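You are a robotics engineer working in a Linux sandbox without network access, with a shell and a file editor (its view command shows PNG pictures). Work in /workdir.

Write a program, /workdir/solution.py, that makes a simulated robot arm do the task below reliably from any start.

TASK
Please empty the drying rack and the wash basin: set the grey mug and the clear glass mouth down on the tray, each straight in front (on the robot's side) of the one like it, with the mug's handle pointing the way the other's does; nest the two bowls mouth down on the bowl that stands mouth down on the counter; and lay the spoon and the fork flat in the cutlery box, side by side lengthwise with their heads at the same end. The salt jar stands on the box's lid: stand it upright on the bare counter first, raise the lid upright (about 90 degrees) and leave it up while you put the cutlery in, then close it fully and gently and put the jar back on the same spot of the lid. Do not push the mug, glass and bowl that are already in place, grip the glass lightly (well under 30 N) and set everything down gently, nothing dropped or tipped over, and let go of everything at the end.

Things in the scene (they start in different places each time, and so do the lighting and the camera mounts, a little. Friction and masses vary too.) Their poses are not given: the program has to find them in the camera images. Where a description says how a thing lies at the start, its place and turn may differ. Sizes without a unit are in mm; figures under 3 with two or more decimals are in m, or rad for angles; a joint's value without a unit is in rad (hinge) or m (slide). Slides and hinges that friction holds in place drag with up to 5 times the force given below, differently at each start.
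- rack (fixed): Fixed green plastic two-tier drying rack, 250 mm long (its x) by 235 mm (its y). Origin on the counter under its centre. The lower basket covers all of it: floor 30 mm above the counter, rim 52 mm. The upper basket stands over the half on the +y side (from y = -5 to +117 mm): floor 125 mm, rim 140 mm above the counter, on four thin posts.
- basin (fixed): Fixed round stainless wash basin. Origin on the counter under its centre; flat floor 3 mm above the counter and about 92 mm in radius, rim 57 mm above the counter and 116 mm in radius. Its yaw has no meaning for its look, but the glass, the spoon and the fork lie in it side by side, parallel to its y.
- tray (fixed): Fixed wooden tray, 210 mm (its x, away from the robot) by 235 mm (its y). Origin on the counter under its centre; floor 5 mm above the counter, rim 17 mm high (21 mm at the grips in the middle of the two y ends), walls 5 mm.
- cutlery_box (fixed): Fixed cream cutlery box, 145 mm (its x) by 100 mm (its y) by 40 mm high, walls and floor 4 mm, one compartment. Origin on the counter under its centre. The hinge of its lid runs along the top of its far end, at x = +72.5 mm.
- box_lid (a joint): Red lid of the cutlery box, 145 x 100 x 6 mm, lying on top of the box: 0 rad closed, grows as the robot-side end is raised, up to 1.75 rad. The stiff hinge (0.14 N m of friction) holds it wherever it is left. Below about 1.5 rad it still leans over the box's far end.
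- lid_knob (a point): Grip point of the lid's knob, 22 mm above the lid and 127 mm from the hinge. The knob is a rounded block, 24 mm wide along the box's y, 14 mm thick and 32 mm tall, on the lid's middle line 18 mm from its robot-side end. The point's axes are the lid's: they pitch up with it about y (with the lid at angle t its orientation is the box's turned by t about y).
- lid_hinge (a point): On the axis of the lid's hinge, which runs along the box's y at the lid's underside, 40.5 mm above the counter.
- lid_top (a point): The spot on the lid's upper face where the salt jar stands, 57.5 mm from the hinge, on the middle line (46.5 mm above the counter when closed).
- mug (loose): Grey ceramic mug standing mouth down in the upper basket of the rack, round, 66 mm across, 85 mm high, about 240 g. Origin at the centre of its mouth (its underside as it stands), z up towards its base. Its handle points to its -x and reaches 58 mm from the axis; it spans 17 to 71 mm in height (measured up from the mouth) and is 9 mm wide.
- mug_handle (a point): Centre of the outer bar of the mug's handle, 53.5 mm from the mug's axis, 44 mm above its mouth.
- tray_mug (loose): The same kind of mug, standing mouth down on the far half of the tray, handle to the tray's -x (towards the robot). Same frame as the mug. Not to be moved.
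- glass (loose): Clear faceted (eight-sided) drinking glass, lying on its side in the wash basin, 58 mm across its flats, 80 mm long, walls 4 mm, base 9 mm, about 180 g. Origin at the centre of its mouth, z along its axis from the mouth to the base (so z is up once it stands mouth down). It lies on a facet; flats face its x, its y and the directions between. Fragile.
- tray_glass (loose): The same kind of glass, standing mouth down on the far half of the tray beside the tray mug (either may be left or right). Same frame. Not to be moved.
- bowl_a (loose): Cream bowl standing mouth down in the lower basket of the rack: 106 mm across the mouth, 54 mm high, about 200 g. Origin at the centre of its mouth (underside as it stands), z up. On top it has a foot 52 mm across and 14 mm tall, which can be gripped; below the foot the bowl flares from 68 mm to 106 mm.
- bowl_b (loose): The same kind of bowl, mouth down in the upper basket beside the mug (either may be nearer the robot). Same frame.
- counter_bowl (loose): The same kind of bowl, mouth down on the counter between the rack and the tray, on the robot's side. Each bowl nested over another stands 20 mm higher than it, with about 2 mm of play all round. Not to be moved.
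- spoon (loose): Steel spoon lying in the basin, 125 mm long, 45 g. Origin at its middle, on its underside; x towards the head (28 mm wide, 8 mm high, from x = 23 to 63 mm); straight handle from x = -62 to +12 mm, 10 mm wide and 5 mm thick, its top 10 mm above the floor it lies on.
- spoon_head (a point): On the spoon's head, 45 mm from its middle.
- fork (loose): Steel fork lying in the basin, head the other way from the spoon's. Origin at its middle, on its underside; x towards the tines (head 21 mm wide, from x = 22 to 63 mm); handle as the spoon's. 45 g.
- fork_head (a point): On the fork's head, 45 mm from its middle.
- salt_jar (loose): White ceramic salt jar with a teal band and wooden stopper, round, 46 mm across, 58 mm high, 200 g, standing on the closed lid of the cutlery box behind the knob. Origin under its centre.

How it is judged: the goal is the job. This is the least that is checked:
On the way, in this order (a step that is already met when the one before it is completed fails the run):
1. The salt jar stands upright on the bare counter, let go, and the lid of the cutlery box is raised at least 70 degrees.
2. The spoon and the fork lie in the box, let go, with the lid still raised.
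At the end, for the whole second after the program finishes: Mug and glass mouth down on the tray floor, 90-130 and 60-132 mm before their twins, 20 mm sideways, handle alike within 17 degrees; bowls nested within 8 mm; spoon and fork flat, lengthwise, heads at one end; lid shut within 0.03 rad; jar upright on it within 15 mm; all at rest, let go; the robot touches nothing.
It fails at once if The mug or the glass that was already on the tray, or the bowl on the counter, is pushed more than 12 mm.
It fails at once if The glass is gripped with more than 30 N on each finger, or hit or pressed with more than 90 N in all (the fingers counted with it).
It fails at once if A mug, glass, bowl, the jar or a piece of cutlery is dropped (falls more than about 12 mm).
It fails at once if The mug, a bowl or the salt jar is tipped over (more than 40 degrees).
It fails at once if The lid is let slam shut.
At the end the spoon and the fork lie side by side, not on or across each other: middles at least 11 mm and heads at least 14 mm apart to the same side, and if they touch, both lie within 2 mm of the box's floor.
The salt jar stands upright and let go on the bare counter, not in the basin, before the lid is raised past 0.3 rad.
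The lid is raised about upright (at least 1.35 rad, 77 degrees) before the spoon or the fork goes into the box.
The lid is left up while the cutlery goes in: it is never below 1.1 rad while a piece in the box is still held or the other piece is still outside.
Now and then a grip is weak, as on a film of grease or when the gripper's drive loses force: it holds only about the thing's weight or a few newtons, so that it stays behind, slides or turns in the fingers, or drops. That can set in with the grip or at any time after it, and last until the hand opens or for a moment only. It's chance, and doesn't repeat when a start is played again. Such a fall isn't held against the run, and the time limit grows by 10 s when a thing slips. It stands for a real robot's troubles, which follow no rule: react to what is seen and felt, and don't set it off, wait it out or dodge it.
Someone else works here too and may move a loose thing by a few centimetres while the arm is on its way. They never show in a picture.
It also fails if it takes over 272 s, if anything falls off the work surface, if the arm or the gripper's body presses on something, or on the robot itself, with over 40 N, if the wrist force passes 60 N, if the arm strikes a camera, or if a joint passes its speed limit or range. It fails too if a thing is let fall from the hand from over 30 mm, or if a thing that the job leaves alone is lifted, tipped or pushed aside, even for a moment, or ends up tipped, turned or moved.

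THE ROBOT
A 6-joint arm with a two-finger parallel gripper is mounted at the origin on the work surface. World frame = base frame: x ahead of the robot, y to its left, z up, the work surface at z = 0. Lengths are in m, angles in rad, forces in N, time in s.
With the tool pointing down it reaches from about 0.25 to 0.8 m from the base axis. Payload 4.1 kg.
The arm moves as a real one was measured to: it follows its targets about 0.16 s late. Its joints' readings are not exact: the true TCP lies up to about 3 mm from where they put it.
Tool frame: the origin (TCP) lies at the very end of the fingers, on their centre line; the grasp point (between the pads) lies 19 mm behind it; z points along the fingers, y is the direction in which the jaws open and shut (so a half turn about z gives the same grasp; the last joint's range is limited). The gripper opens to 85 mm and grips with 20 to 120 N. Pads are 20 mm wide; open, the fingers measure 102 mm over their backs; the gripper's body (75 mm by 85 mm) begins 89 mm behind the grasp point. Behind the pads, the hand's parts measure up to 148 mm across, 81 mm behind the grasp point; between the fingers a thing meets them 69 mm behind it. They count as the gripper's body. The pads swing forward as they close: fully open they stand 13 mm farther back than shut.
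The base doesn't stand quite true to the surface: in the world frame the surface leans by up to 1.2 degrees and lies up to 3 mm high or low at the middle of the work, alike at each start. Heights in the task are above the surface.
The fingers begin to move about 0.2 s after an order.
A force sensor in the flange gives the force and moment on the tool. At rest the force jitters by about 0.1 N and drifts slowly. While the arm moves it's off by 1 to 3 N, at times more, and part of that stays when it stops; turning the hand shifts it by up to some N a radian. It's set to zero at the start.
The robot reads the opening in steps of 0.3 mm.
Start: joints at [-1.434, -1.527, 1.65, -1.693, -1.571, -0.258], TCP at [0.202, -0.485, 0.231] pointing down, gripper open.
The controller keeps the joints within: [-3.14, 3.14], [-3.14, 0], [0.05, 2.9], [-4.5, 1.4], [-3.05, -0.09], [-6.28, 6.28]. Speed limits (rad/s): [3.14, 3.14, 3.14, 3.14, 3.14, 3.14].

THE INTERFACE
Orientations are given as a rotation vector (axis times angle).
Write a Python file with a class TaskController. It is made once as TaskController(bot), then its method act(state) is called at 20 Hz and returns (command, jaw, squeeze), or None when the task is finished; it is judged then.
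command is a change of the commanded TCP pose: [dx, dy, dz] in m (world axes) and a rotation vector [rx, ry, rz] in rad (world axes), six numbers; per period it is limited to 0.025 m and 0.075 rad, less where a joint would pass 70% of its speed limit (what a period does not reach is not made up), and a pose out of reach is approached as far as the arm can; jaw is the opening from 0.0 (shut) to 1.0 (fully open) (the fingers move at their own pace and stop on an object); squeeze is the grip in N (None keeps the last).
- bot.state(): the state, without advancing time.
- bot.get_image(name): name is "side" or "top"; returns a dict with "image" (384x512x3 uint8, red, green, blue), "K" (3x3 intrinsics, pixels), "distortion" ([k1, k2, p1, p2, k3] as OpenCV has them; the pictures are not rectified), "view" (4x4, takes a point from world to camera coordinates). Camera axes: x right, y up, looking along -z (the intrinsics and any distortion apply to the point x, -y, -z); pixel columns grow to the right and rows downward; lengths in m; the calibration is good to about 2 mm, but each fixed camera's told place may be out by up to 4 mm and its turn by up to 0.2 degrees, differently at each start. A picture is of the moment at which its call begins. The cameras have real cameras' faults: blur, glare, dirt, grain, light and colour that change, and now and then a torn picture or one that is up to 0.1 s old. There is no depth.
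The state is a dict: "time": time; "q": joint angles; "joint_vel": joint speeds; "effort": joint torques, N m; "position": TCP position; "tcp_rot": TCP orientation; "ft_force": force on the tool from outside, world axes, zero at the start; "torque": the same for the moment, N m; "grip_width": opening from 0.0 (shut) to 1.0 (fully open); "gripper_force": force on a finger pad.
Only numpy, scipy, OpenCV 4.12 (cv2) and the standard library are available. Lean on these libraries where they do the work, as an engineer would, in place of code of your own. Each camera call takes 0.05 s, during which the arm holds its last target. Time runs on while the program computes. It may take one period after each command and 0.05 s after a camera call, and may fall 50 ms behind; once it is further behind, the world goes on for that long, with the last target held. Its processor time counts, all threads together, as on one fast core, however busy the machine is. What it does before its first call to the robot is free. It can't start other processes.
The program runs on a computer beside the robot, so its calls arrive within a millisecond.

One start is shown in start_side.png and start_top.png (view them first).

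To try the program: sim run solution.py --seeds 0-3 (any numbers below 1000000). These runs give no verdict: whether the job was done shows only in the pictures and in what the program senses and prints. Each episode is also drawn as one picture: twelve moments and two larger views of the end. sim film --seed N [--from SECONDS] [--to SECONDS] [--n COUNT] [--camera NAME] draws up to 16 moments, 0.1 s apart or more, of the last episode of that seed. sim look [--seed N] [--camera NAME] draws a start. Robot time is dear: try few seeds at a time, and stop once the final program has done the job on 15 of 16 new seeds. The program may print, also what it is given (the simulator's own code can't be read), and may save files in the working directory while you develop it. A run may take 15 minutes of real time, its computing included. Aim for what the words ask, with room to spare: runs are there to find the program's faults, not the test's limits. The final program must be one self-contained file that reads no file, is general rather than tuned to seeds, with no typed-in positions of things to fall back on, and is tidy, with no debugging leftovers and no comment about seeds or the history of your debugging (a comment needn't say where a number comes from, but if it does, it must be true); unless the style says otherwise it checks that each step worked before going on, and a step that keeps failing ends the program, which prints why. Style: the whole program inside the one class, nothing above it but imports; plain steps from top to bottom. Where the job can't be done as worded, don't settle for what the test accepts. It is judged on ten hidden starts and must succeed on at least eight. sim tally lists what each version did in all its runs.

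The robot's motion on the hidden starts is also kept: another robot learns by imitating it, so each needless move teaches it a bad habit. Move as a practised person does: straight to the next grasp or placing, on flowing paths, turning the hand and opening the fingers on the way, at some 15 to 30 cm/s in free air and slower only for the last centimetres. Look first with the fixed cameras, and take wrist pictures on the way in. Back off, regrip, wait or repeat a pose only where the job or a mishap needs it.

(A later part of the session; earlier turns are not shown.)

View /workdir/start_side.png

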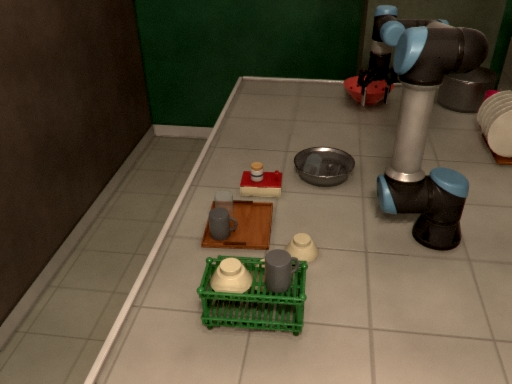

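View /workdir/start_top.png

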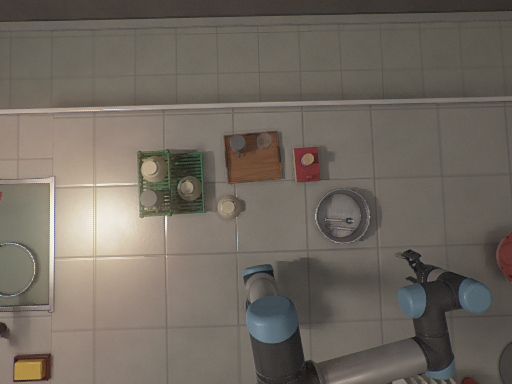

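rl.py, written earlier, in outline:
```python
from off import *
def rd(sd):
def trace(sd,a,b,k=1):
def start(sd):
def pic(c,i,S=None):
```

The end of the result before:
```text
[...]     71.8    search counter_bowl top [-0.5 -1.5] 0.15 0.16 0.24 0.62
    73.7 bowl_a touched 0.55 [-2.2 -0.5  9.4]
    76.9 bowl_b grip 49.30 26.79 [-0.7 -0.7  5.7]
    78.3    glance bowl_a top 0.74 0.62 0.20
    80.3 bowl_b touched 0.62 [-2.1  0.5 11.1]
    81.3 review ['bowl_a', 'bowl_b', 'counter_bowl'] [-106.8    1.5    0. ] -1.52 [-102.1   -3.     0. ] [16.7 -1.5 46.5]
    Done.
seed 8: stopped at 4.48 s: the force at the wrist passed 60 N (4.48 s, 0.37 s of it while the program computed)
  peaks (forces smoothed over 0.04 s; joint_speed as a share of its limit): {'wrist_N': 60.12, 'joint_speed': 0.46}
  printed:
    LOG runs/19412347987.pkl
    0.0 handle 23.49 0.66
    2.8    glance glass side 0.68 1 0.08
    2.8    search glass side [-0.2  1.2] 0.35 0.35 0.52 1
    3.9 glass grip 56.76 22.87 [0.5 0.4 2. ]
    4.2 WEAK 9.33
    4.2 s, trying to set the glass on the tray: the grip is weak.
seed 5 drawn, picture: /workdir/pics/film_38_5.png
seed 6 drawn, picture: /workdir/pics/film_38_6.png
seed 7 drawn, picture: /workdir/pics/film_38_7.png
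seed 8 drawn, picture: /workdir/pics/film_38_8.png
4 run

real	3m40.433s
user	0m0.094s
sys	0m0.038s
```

```bash
cd /workdir; python3 -c "
from rl import *
trace(8,3.8,4.6);trace(7,58.3,59.8,2);trace(5,44.5,45.4);trace(5,65.7,66.7,2)
T=[]
for sd,t,cam in((2,59.8,'side'),(4,60.9,'side'),(5,59.4,'side'),(5,74.5,'top'),(5,80.8,'side'),(6,57.8,'side'),(7,58.4,'side'),(7,66.2,'side'),(7,62.3,'top'),(5,64,'top'),(6,73.7,'top'),(5,74.7,'side')):
  c,I,S=start(sd); i=min([i for i in I if i[0]==cam],key=lambda i:abs(i[1]['time']-t)); v=pic(c,i,S); u=c.pixels(v,c.before('tray_mug',.107)[:3]+[0,0,.05])
  im=cv2.getRectSubPix(v['colour'],(70,70),tuple(u)); T.append(cv2.resize(im/np.percentile(im,90)*220,(480,480),interpolation=cv2.INTER_CUBIC))
save('pics/h.png',np.vstack([np.hstack(T[i:i+4]) for i in range(0,len(T),4)]))
"
```

View /workdir/pics/h.png

```text
3.82 [ 403.5 -348.1   16.6] [ 403.4 -348.    16.4 -134.5  -35. ] w 56.8 g 22.9 [-0.1  6.5  3.1] [ 54.5 -44.7   9.8]
3.87 [ 403.5 -348.1   16.6] [ 403.4 -348.    17.7 -134.5  -35. ] w 56.8 g 22.9 [-0.1  6.5  3.2] [ 55.  -44.    8.9]
3.92 [ 403.4 -348.1   16.6] [ 403.4 -348.    20.2 -134.5  -35. ] w 56.8 g 22.8 [0.1 6.5 2. ] [ 57.7 -62.   15.6]
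3.97 [ 403.4 -348.    16.7] [ 403.4 -348.    23.9 -134.5  -35. ] w 56.8 g 22.6 [-0.2  6.3 -0.9] [ 91.3 -88.3   9.1]
4.02 [ 403.3 -347.8   17.3] [ 403.4 -348.    28.9 -134.5  -35. ] w 56.8 g 21.2 [-0.3  6.1 -1. ] [ 94.9 -87.2   7.3]
4.07 [ 403.2 -347.8   18.9] [ 403.4 -348.    35.2 -134.5  -35. ] w 57.0 g 12.9 [-1.3  6.2 -1. ] [ 87.5 -80.4   9. ]
4.12 [ 403.3 -347.8   21.5] [ 403.4 -348.    42.7 -134.5  -35. ] w 57.0 g 11.9 [-0.9  5.7 -1.5] [ 86.4 -79.2   8.5]
4.17 [ 403.3 -347.8   25.3] [ 403.4 -348.    51.4 -134.5  -35. ] w 57.0 g 10.7 [-1.   5.9 -1.2] [ 86.9 -78.5   7.5]
4.22 [ 403.3 -347.9   30.3] [ 403.4 -348.    42.1 -134.5  -35. ] w 57.0 g 9.3 [-1.4  6.8 -0.9] [ 86.7 -77.6  10.1]
4.27 [ 403.3 -347.9   36.3] [ 403.4 -348.    34.1 -134.5  -35. ] w 57.0 g 7.5 [-0.4  6.4  0.2] [ 78.5 -69.8   8.5]
4.32 [ 403.7 -348.2   40.8] [ 403.4 -348.    27.4 -134.5  -35. ] w 55.0 g 27.9 [0.2 6.  1.6] [ 85.1 -81.4   9.2]
4.37 [ 403.9 -348.3   40.8] [ 403.4 -348.    22.2 -134.5  -35. ] w 55.0 g 27.9 [-0.9  6.2  0.9] [ 85.1 -82.    9.6]
4.42 [ 403.8 -348.8   38.4] [ 403.4 -348.    18.4 -134.5  -35. ] w 55.0 g 31.7 [-1.  13.2 47.1] [-304.4  511.7  -76.4]
4.47 [ 404.7 -350.9   36.9] [ 403.4 -348.    16.4 -134.5  -35. ] w 55.0 g 35.3 [-0.6 15.  69.7] [-553.7  750.9 -100.5]
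58.31 [585.9  41.8  75.6] [ 586.6   41.    59.  -182.9    0. ] w 63.9 g 33.2 [-2.  -3.  -3.2] [-9.   0.2  2.1]
58.41 [586.2  41.3  66.4] [ 586.6   41.    57.5 -182.     0. ] w 63.9 g 33.2 [-1.7 -3.7 -3.3] [-8.   2.7  1.4]
58.56 [586.2  41.1  59. ] [ 586.6   41.    57.5 -179.4    0. ] w 63.9 g 33.2 [-1.3 -3.4 -3.5] [-5.8  2.6  3.5]
58.66 [586.3  41.   57.8] [ 586.6   41.    57.5 -175.4    0. ] w 63.9 g 33.2 [-1.4 -4.  -2.8] [-8.4  1.7  0.4]
58.76 [586.3  41.   57.4] [ 586.6   41.    57.5 -170.5    0. ] w 63.9 g 33.2 [-2.1 -3.  -3.1] [-5.2  2.6  0.8]
58.86 [586.3  41.   57.3] [ 586.6   41.    57.5 -166.6    0. ] w 63.9 g 33.2 [-1.9 -3.  -2.1] [-5.2  4.8 -0.2]
58.96 [586.3  41.   57.2] [ 586.6   41.    57.5 -164.2    0. ] w 63.9 g 33.2 [-1.8 -2.8 -1.5] [-5.5  3.9  1.3]
59.06 [586.4  41.   57.2] [ 586.6   41.    55.2 -163.7    0. ] w 63.9 g 33.2 [-1.3 -2.9 -2.2] [-5.4  2.   2.3]
59.16 [586.4  41.   56.9] [ 586.6   41.    51.  -163.7    0. ] w 63.9 g 33.2 [-1.1 -3.4 -1.6] [-6.3  2.5  1.2]
59.26 [586.5  41.   54.4] [ 586.6   41.    48.5 -163.7    0. ] w 63.9 g 33.2 [-1.6 -3.9 -1.9] [-9.   2.3  1.1]
59.36 [586.3  41.   51.1] [ 586.6   41.    47.1 -163.7    0. ] w 63.9 g 33.2 [-1.7 -3.1 -2.2] [-6.3  2.7  0.7]
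59.46 [586.8  41.   49.4] [ 586.6   41.    49.4 -163.7    0. ] w 63.9 g 35.1 [-5.3 -2.7 18.7] [ 46.7 157.8  10.3]
59.56 [587.3  41.   49.4] [ 586.6   41.    49.4 -163.7    0. ] w 63.9 g 35.1 [-4.8 -2.5 18.2] [ 52.6 142.2   8.5]
59.66 [587.1  41.   49.6] [ 586.6   41.    49.4 -163.7    0. ] w 63.9 g 34.0 [-0.6 -2.4  6.2] [20.8  3.6  0.6]
59.76 [586.6  41.   49.4] [ 586.6   41.    49.4 -163.7    0. ] w 69.9 g 0.0 [-0.9 -3.   0.5] [-5.6  1.7  1.3]
44.50 [ 561.  -153.1   61.9] [ 560.4 -152.7   59.8 -177.1    0. ] w 22.4 g 26.2 [ 0.9 -5.2  6.1] [-65.4  22.7  12. ]
44.55 [ 560.9 -153.1   61.5] [ 560.3 -152.7   59.4 -177.1    0. ] w 22.4 g 26.2 [ 1.  -5.1  6.1] [-65.3  19.8  14.2]
44.60 [ 560.8 -153.1   61.1] [ 560.2 -152.7   59.1 -177.1    0. ] w 22.4 g 26.2 [ 1.  -4.9  6.5] [-63.   18.3  12.8]
44.65 [ 560.7 -153.1   60.7] [ 560.1 -152.7   58.7 -177.1    0. ] w 22.4 g 26.2 [ 1.1 -4.6  6.2] [-57.4  17.2  14.4]
44.70 [ 560.6 -153.1   60.3] [ 560.  -152.8   58.3 -177.1    0. ] w 22.4 g 26.2 [ 1.7 -4.3  5.5] [-56.   11.6  15.2]
44.75 [ 560.5 -153.1   59.9] [ 559.9 -152.8   57.9 -177.1    0. ] w 22.4 g 26.2 [ 1.8 -5.2  5.1] [-58.8  10.2  13.2]
44.80 [ 560.4 -153.1   59.5] [ 559.8 -152.8   57.5 -177.1    0. ] w 22.4 g 26.2 [ 1.6 -4.9  5.5] [-57.1  10.3  13.3]
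44.85 [ 560.3 -153.1   59.2] [ 559.8 -152.8   57.1 -177.1    0. ] w 22.4 g 26.2 [ 1.8 -4.9  5.8] [-56.9  10.4  13.4]
44.90 [ 560.2 -153.1   58.8] [ 559.7 -152.8   56.7 -177.1    0. ] w 22.4 g 26.2 [ 1.4 -4.8  5.4] [-57.5  12.5  13.3]
44.95 [ 560.1 -153.2   58.4] [ 559.6 -152.8   56.4 -177.1    0. ] w 22.4 g 26.2 [ 1.2 -4.6  5.5] [-54.5  16.3  14.9]
45.00 [ 560.  -153.1   58. ] [ 559.5 -152.8   56.  -177.1    0. ] w 22.4 g 26.2 [ 0.9 -4.6  5.1] [-56.5  22.   14.4]
45.05 [ 559.9 -153.1   57.6] [ 559.4 -152.8   55.6 -177.1    0. ] w 22.4 g 26.2 [ 0.6 -4.5  5.9] [-59.   23.6  14.8]
45.10 [ 559.9 -153.2   57.4] [ 559.9 -153.2   57.4 -177.1    0. ] w 22.4 g 26.9 [-1.7 -2.8 13.2] [-13.3  96.7  13.3]
45.15 [ 559.9 -153.2   57.3] [ 559.9 -153.2   57.4 -177.1    0. ] w 22.4 g 27.2 [-2.8 -1.9 17.5] [ 10.  132.3  14.2]
45.20 [ 559.9 -153.3   57.4] [ 559.9 -153.2   57.4 -177.1    0. ] w 22.4 g 26.8 [-1.9 -2.  13.2] [ 10.3 100.   12.6]
45.25 [ 559.8 -153.2   57.4] [ 559.9 -153.2   57.4 -177.1    0. ] w 22.4 g 26.5 [-0.9 -2.1  8.6] [ 8.9 72.7 15.5]
45.30 [ 559.9 -153.2   57.5] [ 559.9 -153.2   57.4 -177.1    0. ] w 22.4 g 26.3 [ 0.  -1.9  6.2] [ 6.6 52.  15.7]
45.35 [ 559.9 -153.3   57.6] [ 559.9 -153.2   57.4 -177.1    0. ] w 22.4 g 26.2 [ 0.2 -2.   5.3] [ 5.6 44.7 14.9]
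45.40 [ 559.8 -153.2   57.4] [ 559.9 -153.2   57.4 -177.1    0. ] w 28.1 g 0.0 [ 3.5 -2.6  0.3] [-14.8 -23.6   4.6]
65.70 [409.9 103.5  75.5] [ 410.   103.4   67.1 -265.7    0. ] w 49.0 g 27.9 [ 0.3 -5.5 -1.5] [-29.9  -2.2  16.6]
65.80 [409.8 103.4  70.9] [ 410.   103.4   65.2 -265.7    0. ] w 49.0 g 27.9 [ 1.2 -4.9 -1.2] [-29.4  -5.5  18.1]
65.90 [409.8 103.4  67.6] [ 410.   103.4   64.1 -265.7    0. ] w 49.0 g 27.9 [ 1.  -4.8 -1.6] [-28.6  -3.   17.4]
66.00 [409.8 103.4  65.5] [ 410.   103.4   63.5 -265.7    0. ] w 49.0 g 27.9 [ 1.  -4.4 -1.5] [-27.   -5.9  16.3]
66.10 [409.8 103.4  64.2] [ 410.   103.4   62.9 -265.7    0. ] w 49.0 g 27.9 [ 1.  -4.6 -1.3] [-29.5  -1.1  18.3]
66.20 [409.8 103.4  63.4] [ 410.   103.4   62.3 -265.7    0. ] w 49.0 g 27.9 [ 0.5 -4.8 -0.6] [-34.    0.   17.8]
66.30 [409.9 103.3  62.9] [ 410.   103.4   62.9 -265.7    0. ] w 49.0 g 28.3 [ 0.6 -5.4  3.9] [-42.8  18.9  19.4]
66.40 [410.2 103.3  62.8] [ 410.   103.4   62.9 -265.7    0. ] w 49.0 g 28.5 [ 0.  -4.8  6.2] [-31.1  36.7  19.1]
66.50 [410.2 103.4  62.9] [ 410.   103.4   62.9 -265.7    0. ] w 49.0 g 28.1 [ 1.8 -4.7  1. ] [-26.4 -28.6  17.5]
66.60 [409.9 103.3  62.8] [ 410.   103.4   62.9 -265.7    0. ] w 55.0 g 0.0 [ 1.  -4.6  0.4] [-27.1  -3.9  16.7]
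66.70 [410.  103.4  62.9] [ 410.   103.4   66.7 -265.7    0. ] w 67.6 g 0.0 [ 1.4 -4.8  0.2] [-28.8  -8.5  17.7]
```

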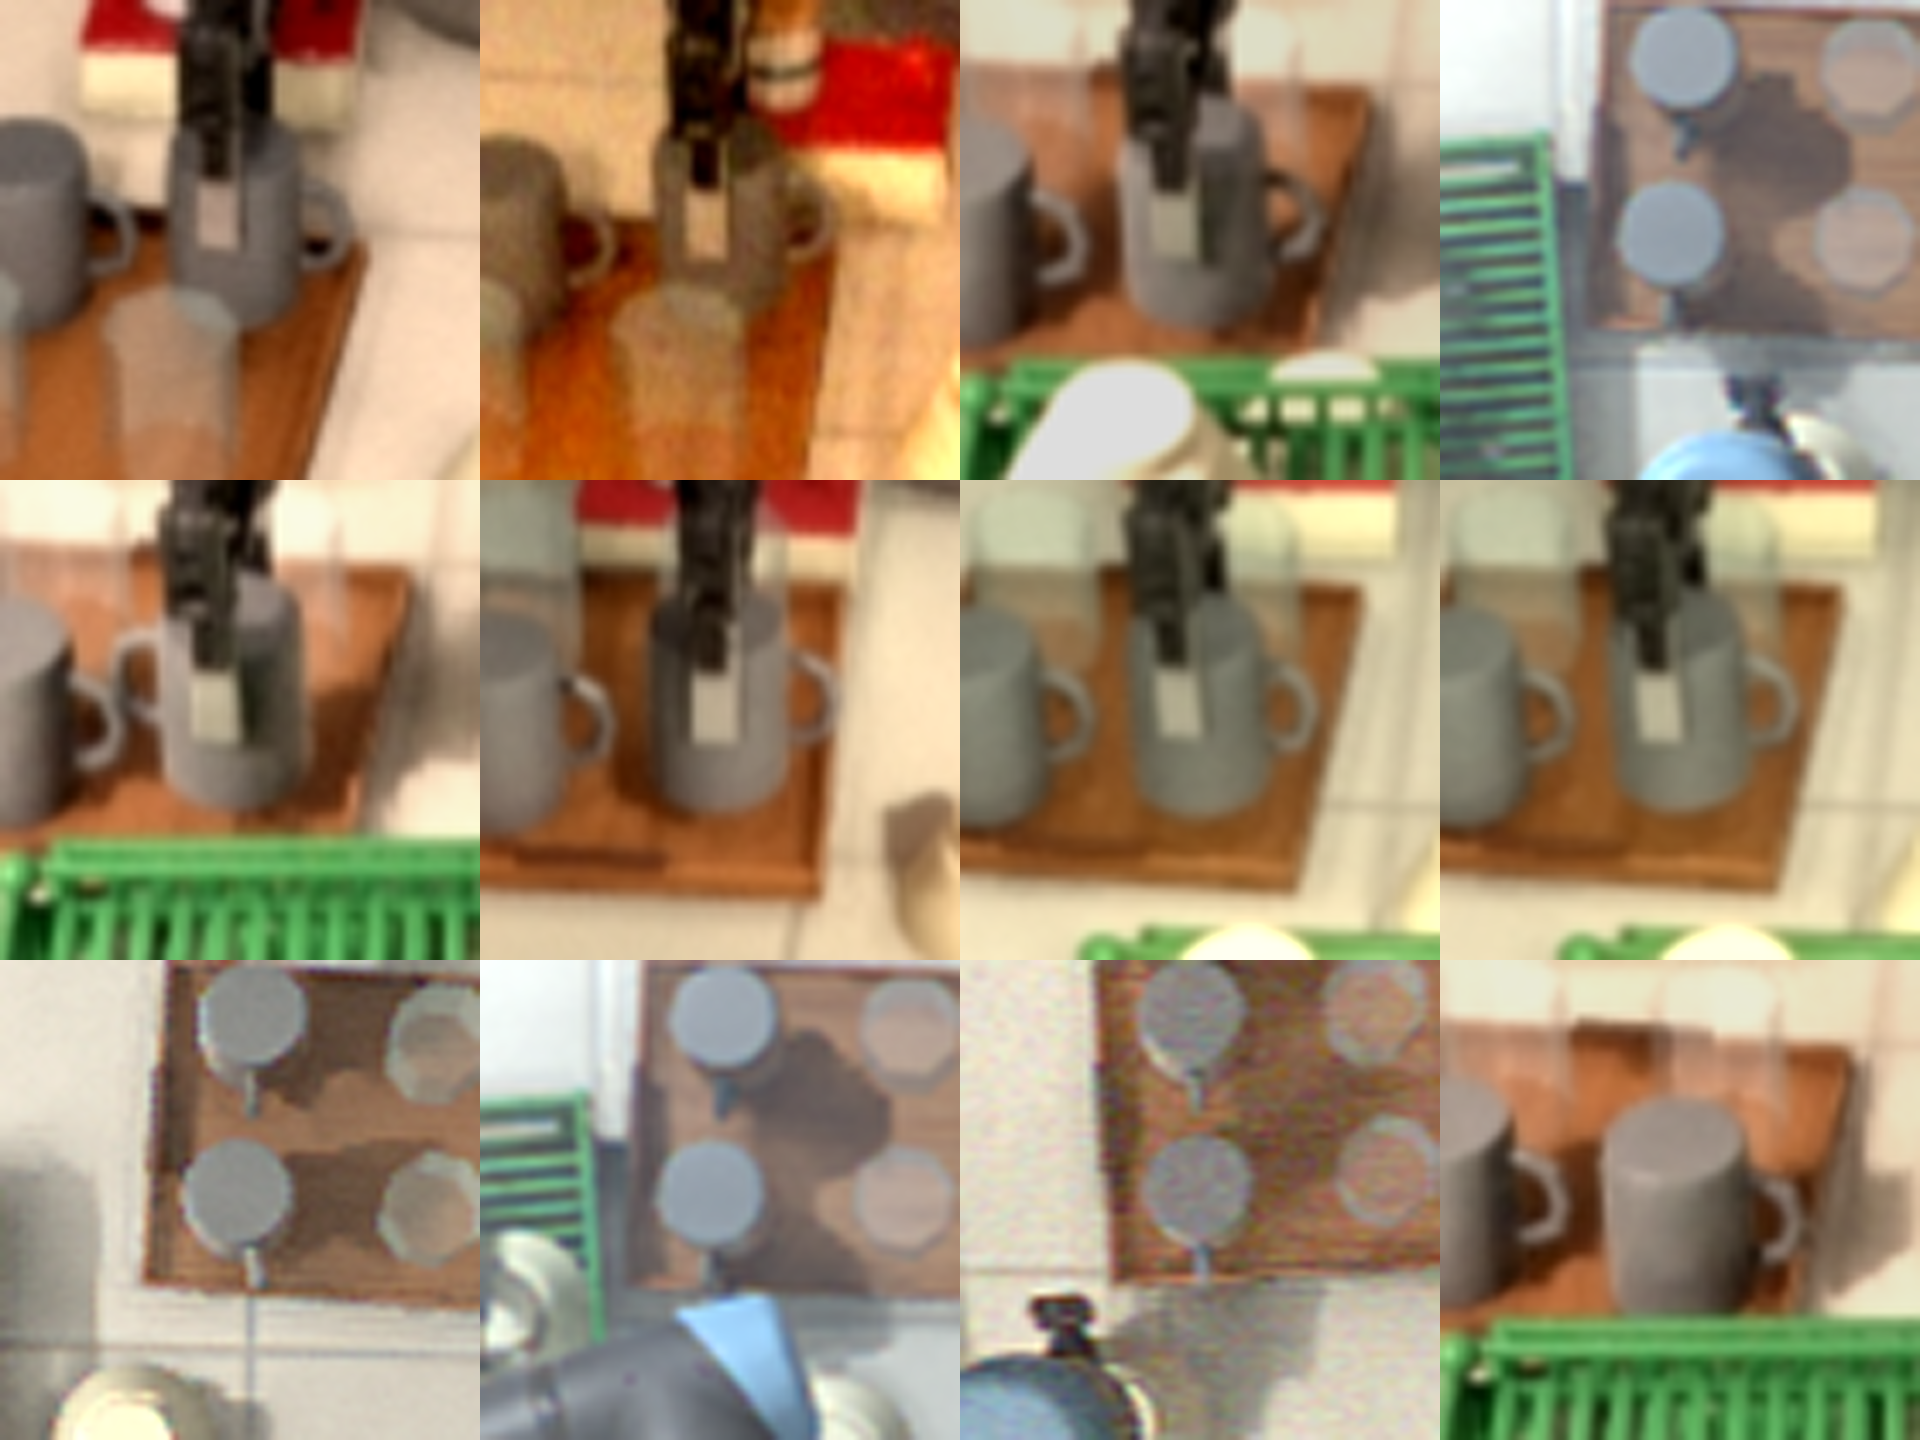

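```bash
cd /workdir; python3 -c "
from rl import *
trace(7,55.3,58.3,2);print();trace(5,48.7,51.4,4);print();trace(5,63.8,65.7,2)
show(7,52,58.5,[.45,.3,.1,0],'side',60,8)
I,S=rd(6);t=np.array([s['time'] for s in S]);p=np.array([s['hand'] for s in S]);v=np.linalg.norm(np.diff(p,axis=0),axis=1)/np.diff(t)
im=np.zeros((400,1920,3));cv2.polylines(im,[np.c_[t[1:]*25,400-v*1000].astype(np.int32)],False,(255,255,255));cv2.polylines(im,[np.c_[t*25,400-p[:,2]*1000].astype(np.int32)],False,(255,90,90));im[::100]=80
save('pics/h.png',np.vstack([cv2.imread('pics/h.png')[...,::-1],im]))"
```

View /workdir/pics/h.png

```text
55.31 [401.1 359.9 163.9] [ 401.2  359.9  163.  -156.5    0. ] w 85.1 g 0.0 [-0.6 -2.9  0.4] [-8.   1.1  1.3]
55.41 [401.1 360.  163.3] [ 401.2  359.9  163.  -156.5    0. ] w 85.1 g 0.0 [-0.3 -2.7  0.3] [-7.2 -0.   1.8]
55.51 [401.2 359.9 163.1] [ 401.2  359.9  163.  -156.5    0. ] w 71.7 g 0.0 [-0.3 -2.3  0.2] [-6.1  0.   1.8]
55.61 [401.4 360.1 163.4] [ 401.2  359.9  163.  -156.5    0. ] w 64.5 g 29.0 [ 0.  -2.7  5.1] [-9.5  3.2  2.4]
55.71 [401.4 360.1 163.4] [ 401.2  359.9  164.2 -156.5    0. ] w 64.5 g 29.1 [-0.3 -2.6  5. ] [-7.6  8.7  2.7]
55.81 [401.3 360.  163.5] [ 401.2  359.9  170.5 -156.5    0. ] w 64.5 g 28.6 [-0.  -2.1 -0.8] [ 3.9 -9.5 -0.3]
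55.91 [401.  359.8 165.4] [ 401.2  359.9  181.8 -156.5    0. ] w 64.5 g 28.4 [-0.6 -3.5 -4. ] [-5.4  1.1  0.5]
56.01 [401.  359.8 171.8] [ 401.2  359.9  198.  -156.5    0. ] w 64.5 g 28.4 [-1.1 -2.6 -4.4] [-4.6  3.9  0.9]
56.11 [401.  359.9 182.9] [ 401.2  359.9  219.2 -156.5    0. ] w 64.5 g 28.4 [-1.5 -2.  -3.9] [-6.8  2.2  0.4]
56.21 [401.1 360.  199. ] [ 401.2  359.9  245.5 -156.5    0. ] w 64.5 g 28.4 [-1.3 -3.5 -4.1] [-7.1  4.1  0.6]
56.31 [401.3 360.  220. ] [ 401.2  359.9  273.5 -156.5    0. ] w 64.5 g 28.4 [-0.1 -2.3 -4.7] [-4.1 -0.6  3. ]
56.41 [401.6 360.2 245.3] [ 406.3  351.1  297.1 -157.3    0. ] w 64.5 g 27.4 [-0.  -2.1 -2.7] [2.9 0.2 2.3]
56.51 [402.9 358.4 271.7] [ 419.6  328.2  295.  -159.1    0. ] w 63.9 g 33.1 [-2.5 -1.6 -2.1] [25.7 19.  -0.4]
56.61 [409.7 347.  288.7] [ 432.3  306.4  284.8 -160.9    0. ] w 63.9 g 33.1 [-1.4 -1.4 -1. ] [14.8 13.6  0.2]
56.71 [420.4 328.1 290.2] [ 444.4  285.6  272.2 -162.7    0. ] w 63.9 g 33.2 [-0.3 -3.4 -1.6] [-4.3  3.5  2.3]
56.81 [432.4 307.5 282.9] [ 456.4  264.9  259.2 -164.4    0. ] w 63.9 g 33.2 [-1.1 -3.4 -1.8] [-5.   3.5  0.9]
56.91 [444.4 286.7 271.7] [ 468.4  244.2  246.2 -166.1    0. ] w 63.9 g 33.2 [-1.1 -2.4 -2.8] [-5.9  3.2 -0. ]
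57.01 [456.4 266.  259.3] [ 480.5  223.5  233.3 -167.8    0. ] w 63.9 g 33.2 [-1.4 -3.7 -4. ] [-6.5  2.3 -0.1]
57.11 [468.4 245.3 246.4] [ 492.5  202.8  220.3 -169.5    0. ] w 63.9 g 33.2 [-1.7 -2.9 -2.5] [-5.4  2.8  1. ]
57.21 [480.4 224.7 233.5] [ 504.5  182.2  207.3 -171.2    0. ] w 63.9 g 33.2 [-0.9 -4.  -2. ] [-7.   0.4  1.7]
57.31 [492.4 204.  220.6] [ 516.5  161.5  194.3 -172.9    0. ] w 63.9 g 33.2 [-1.6 -2.4 -2.2] [-5.1  4.8  0.4]
57.41 [504.5 183.3 207.6] [ 528.6  140.8  181.4 -174.6    0. ] w 63.9 g 33.2 [-1.2 -2.7 -3.5] [-4.7  2.4  1.1]
57.51 [516.5 162.6 194.6] [ 540.6  120.1  168.4 -176.3    0. ] w 63.9 g 33.2 [-2.9 -2.9 -3. ] [-8.6  4.8  0.8]
57.61 [528.5 141.9 181.7] [ 552.6   99.4  155.3 -178.     0. ] w 63.9 g 33.2 [-2.5 -3.  -3.5] [-4.9  2.6  1.3]
57.71 [540.5 121.2 168.7] [ 564.3   79.4  141.1 -179.7    0. ] w 63.9 g 33.2 [-1.6 -2.2 -2.8] [-5.9  2.7  0.7]
57.81 [552.4 100.7 155.4] [ 575.2   60.5  124.6 -181.3    0. ] w 63.9 g 33.2 [-2.2 -2.5 -2.7] [-5.9  3.   1.3]
57.91 [564.   80.8 140.8] [ 583.8   45.7  105.2 -182.5    0. ] w 63.9 g 33.2 [-1.1 -4.5 -3.2] [-10.9   0.5   3.5]
58.01 [574.5  62.6 124. ] [ 586.6   41.    87.1 -182.9    0. ] w 63.9 g 33.2 [-1.3 -4.3 -3. ] [-18.7  -4.    2.7]
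58.11 [582.   49.5 105.6] [ 586.6   41.    74.  -182.9    0. ] w 63.9 g 33.2 [-1.  -4.3 -2.6] [-29.3  -9.    2.7]
58.21 [585.   43.6  88.7] [ 586.6   41.    65.1 -182.9    0. ] w 63.9 g 33.2 [-1.9 -2.4 -3.4] [-12.5  -1.6  -0.3]

48.70 [ 457.9 -156.5   14.3] [ 457.7 -156.3   14.  -267.2    0. ] w 44.4 g 25.6 [ 0.4 -4.5  6.6] [-17.5  16.7  17.7]
48.90 [ 457.5 -156.2   14.9] [ 457.7 -156.3   26.5 -267.2    0. ] w 44.1 g 25.8 [ 0.3 -5.6 -2.1] [-31.9  -0.3  18.8]
49.10 [ 457.4 -156.1   27.8] [ 457.7 -156.3   59.  -267.2    0. ] w 44.1 g 26.5 [ 0.6 -4.7 -3.6] [-28.9 -11.1  19.8]
49.30 [ 457.7 -156.3   59.8] [ 468.  -155.9  107.4 -267.2    0. ] w 44.1 g 26.5 [ 1.  -4.9 -3.4] [-26.7  -4.9  19.9]
49.50 [ 473.2 -156.2  103.1] [ 520.6 -153.7  123.9 -267.2    0. ] w 44.1 g 26.5 [-0.1 -5.2 -0.8] [-30.1  12.7  20. ]
49.70 [ 520.5 -154.4  122.2] [ 576.5 -151.4  124.3 -267.2    0. ] w 44.1 g 26.5 [ 1.4 -4.3 -1.1] [-27.7  -1.7  19.9]
49.90 [ 575.4 -152.1  123.9] [ 628.1 -149.3  114.2 -267.2    0. ] w 44.1 g 26.5 [ 1.3 -4.5 -2.3] [-29.5 -11.6  20.8]
50.10 [ 623.4 -149.9  112.7] [ 638.7 -148.8   89.1 -267.2    0. ] w 44.1 g 26.5 [ 2.4 -3.8 -0.9] [-26.5 -37.6  18.9]
50.30 [ 637.  -148.8   90. ] [ 638.7 -148.8   75.4 -267.2    0. ] w 44.1 g 26.5 [ 1.  -4.6 -2.3] [-29.6  -9.7  20.2]
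50.50 [ 638.4 -148.7   76.8] [ 638.7 -148.8   68.5 -267.2    0. ] w 44.1 g 26.5 [ 0.7 -4.9 -2.5] [-28.6  -6.9  19.6]
50.70 [ 638.5 -148.7   68.9] [ 638.7 -148.8   64.6 -267.2    0. ] w 44.1 g 26.5 [ 0.9 -4.5 -2.6] [-24.7  -8.2  18.3]
50.90 [ 638.6 -148.8   64.7] [ 638.7 -148.8   63.2 -267.2    0. ] w 44.1 g 26.5 [ 0.7 -4.8 -2.4] [-26.1  -7.5  16.8]
51.10 [ 638.6 -148.7   63. ] [ 638.7 -148.8   62.3 -267.2    0. ] w 44.1 g 26.5 [ 1.3 -5.2 -2.6] [-28.5 -12.4  21.3]
51.30 [ 638.6 -148.8   62.1] [ 638.7 -148.8   62.1 -267.2    0. ] w 44.1 g 26.8 [ 0.7 -4.7  1.5] [-21.2  18.   21.3]

63.80 [500.7 299.7  69.1] [ 500.7  299.7   69.  -265.7    0. ] w 62.8 g 0.0 [ 1.  -5.1  0.2] [-32.1  -4.2  19.2]
63.90 [501.  299.8  69.4] [ 500.7  299.7   69.  -265.7    0. ] w 49.6 g 26.3 [ 2.2 -5.1  4.4] [-38.4 -23.6  19.8]
64.00 [501.1 299.8  69.5] [ 500.7  299.7   70.2 -265.7    0. ] w 49.6 g 26.4 [ 1.2 -5.   6.2] [-37.4   4.1  19.9]
64.15 [500.7 300.6  69.7] [ 500.7  299.7   82.7 -265.7    0. ] w 49.3 g 26.2 [ 1.3 -4.9 -2.1] [-26.  -14.2  19.5]
64.25 [500.4 300.1  73.9] [ 500.7  299.7   96.5 -265.7    0. ] w 49.3 g 26.3 [ 1.1 -5.2 -3.2] [-30.9  -5.6  18.4]
64.35 [500.4 299.8  83.5] [ 496.7  290.9  111.5 -265.7    0. ] w 49.3 g 26.3 [ 1.4 -4.7 -3.6] [-25.8 -12.5  18.8]
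64.50 [498.7 295.1 102.7] [ 481.3  257.6  121.8 -265.7    0. ] w 49.3 g 26.3 [ 2.4 -1.9 -1. ] [  2.7 -23.8  16.5]
64.60 [492.  280.4 112.8] [ 469.6  232.2  123.7 -265.7    0. ] w 49.3 g 26.3 [ 2.1 -3.5 -0.7] [ -9.5 -16.8  16.9]
64.70 [481.7 257.3 119.8] [ 457.8  206.8  124.  -265.7    0. ] w 49.3 g 26.3 [ 1.2 -5.  -1.6] [-22.5  -7.7  16.7]
64.85 [465.4 221.9 123.4] [ 441.7  171.9  123.8 -265.7    0. ] w 49.3 g 24.9 [ 1.4 -4.4 -2.3] [-28.2  -8.2  19.4]
64.95 [454.8 198.7 124. ] [ 429.9  146.5  122.1 -265.7    0. ] w 49.0 g 27.8 [ 1.8 -4.6 -1.4] [-23.8 -13.3  18.2]
65.05 [442.8 172.6 123.6] [ 418.8  122.3  117.4 -265.7    0. ] w 49.0 g 27.8 [ 1.6 -4.9 -1.3] [-27.2 -10.4  17.7]
65.20 [426.2 136.9 119.9] [ 410.   103.4   98.6 -265.7    0. ] w 49.0 g 27.8 [ 0.4 -5.4 -1.3] [-37.7   6.5  17.4]
65.30 [417.8 118.4 111.8] [ 410.   103.4   87.4 -265.7    0. ] w 49.0 g 27.9 [-0.2 -6.9 -2.8] [-53.8   5.   17.2]
65.40 [412.5 108.2  99.4] [ 410.   103.4   79.8 -265.7    0. ] w 49.0 g 27.9 [ 1.6 -5.7 -2.2] [-46.3  -3.1  21.2]
65.50 [410.7 104.8  88.8] [ 410.   103.4   75.  -265.7    0. ] w 49.0 g 27.9 [ 0.8 -5.4 -2.4] [-34.2  -2.2  17.8]
65.60 [410.  103.8  81. ] [ 410.   103.4   70.5 -265.7    0. ] w 49.0 g 27.9 [ 0.4 -4.3 -1.5] [-29.9   1.3  16.2]
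65.70 [409.9 103.5  75.5] [ 410.   103.4   67.1 -265.7    0. ] w 49.0 g 27.9 [ 0.3 -5.5 -1.5] [-29.9  -2.2  16.6]
```

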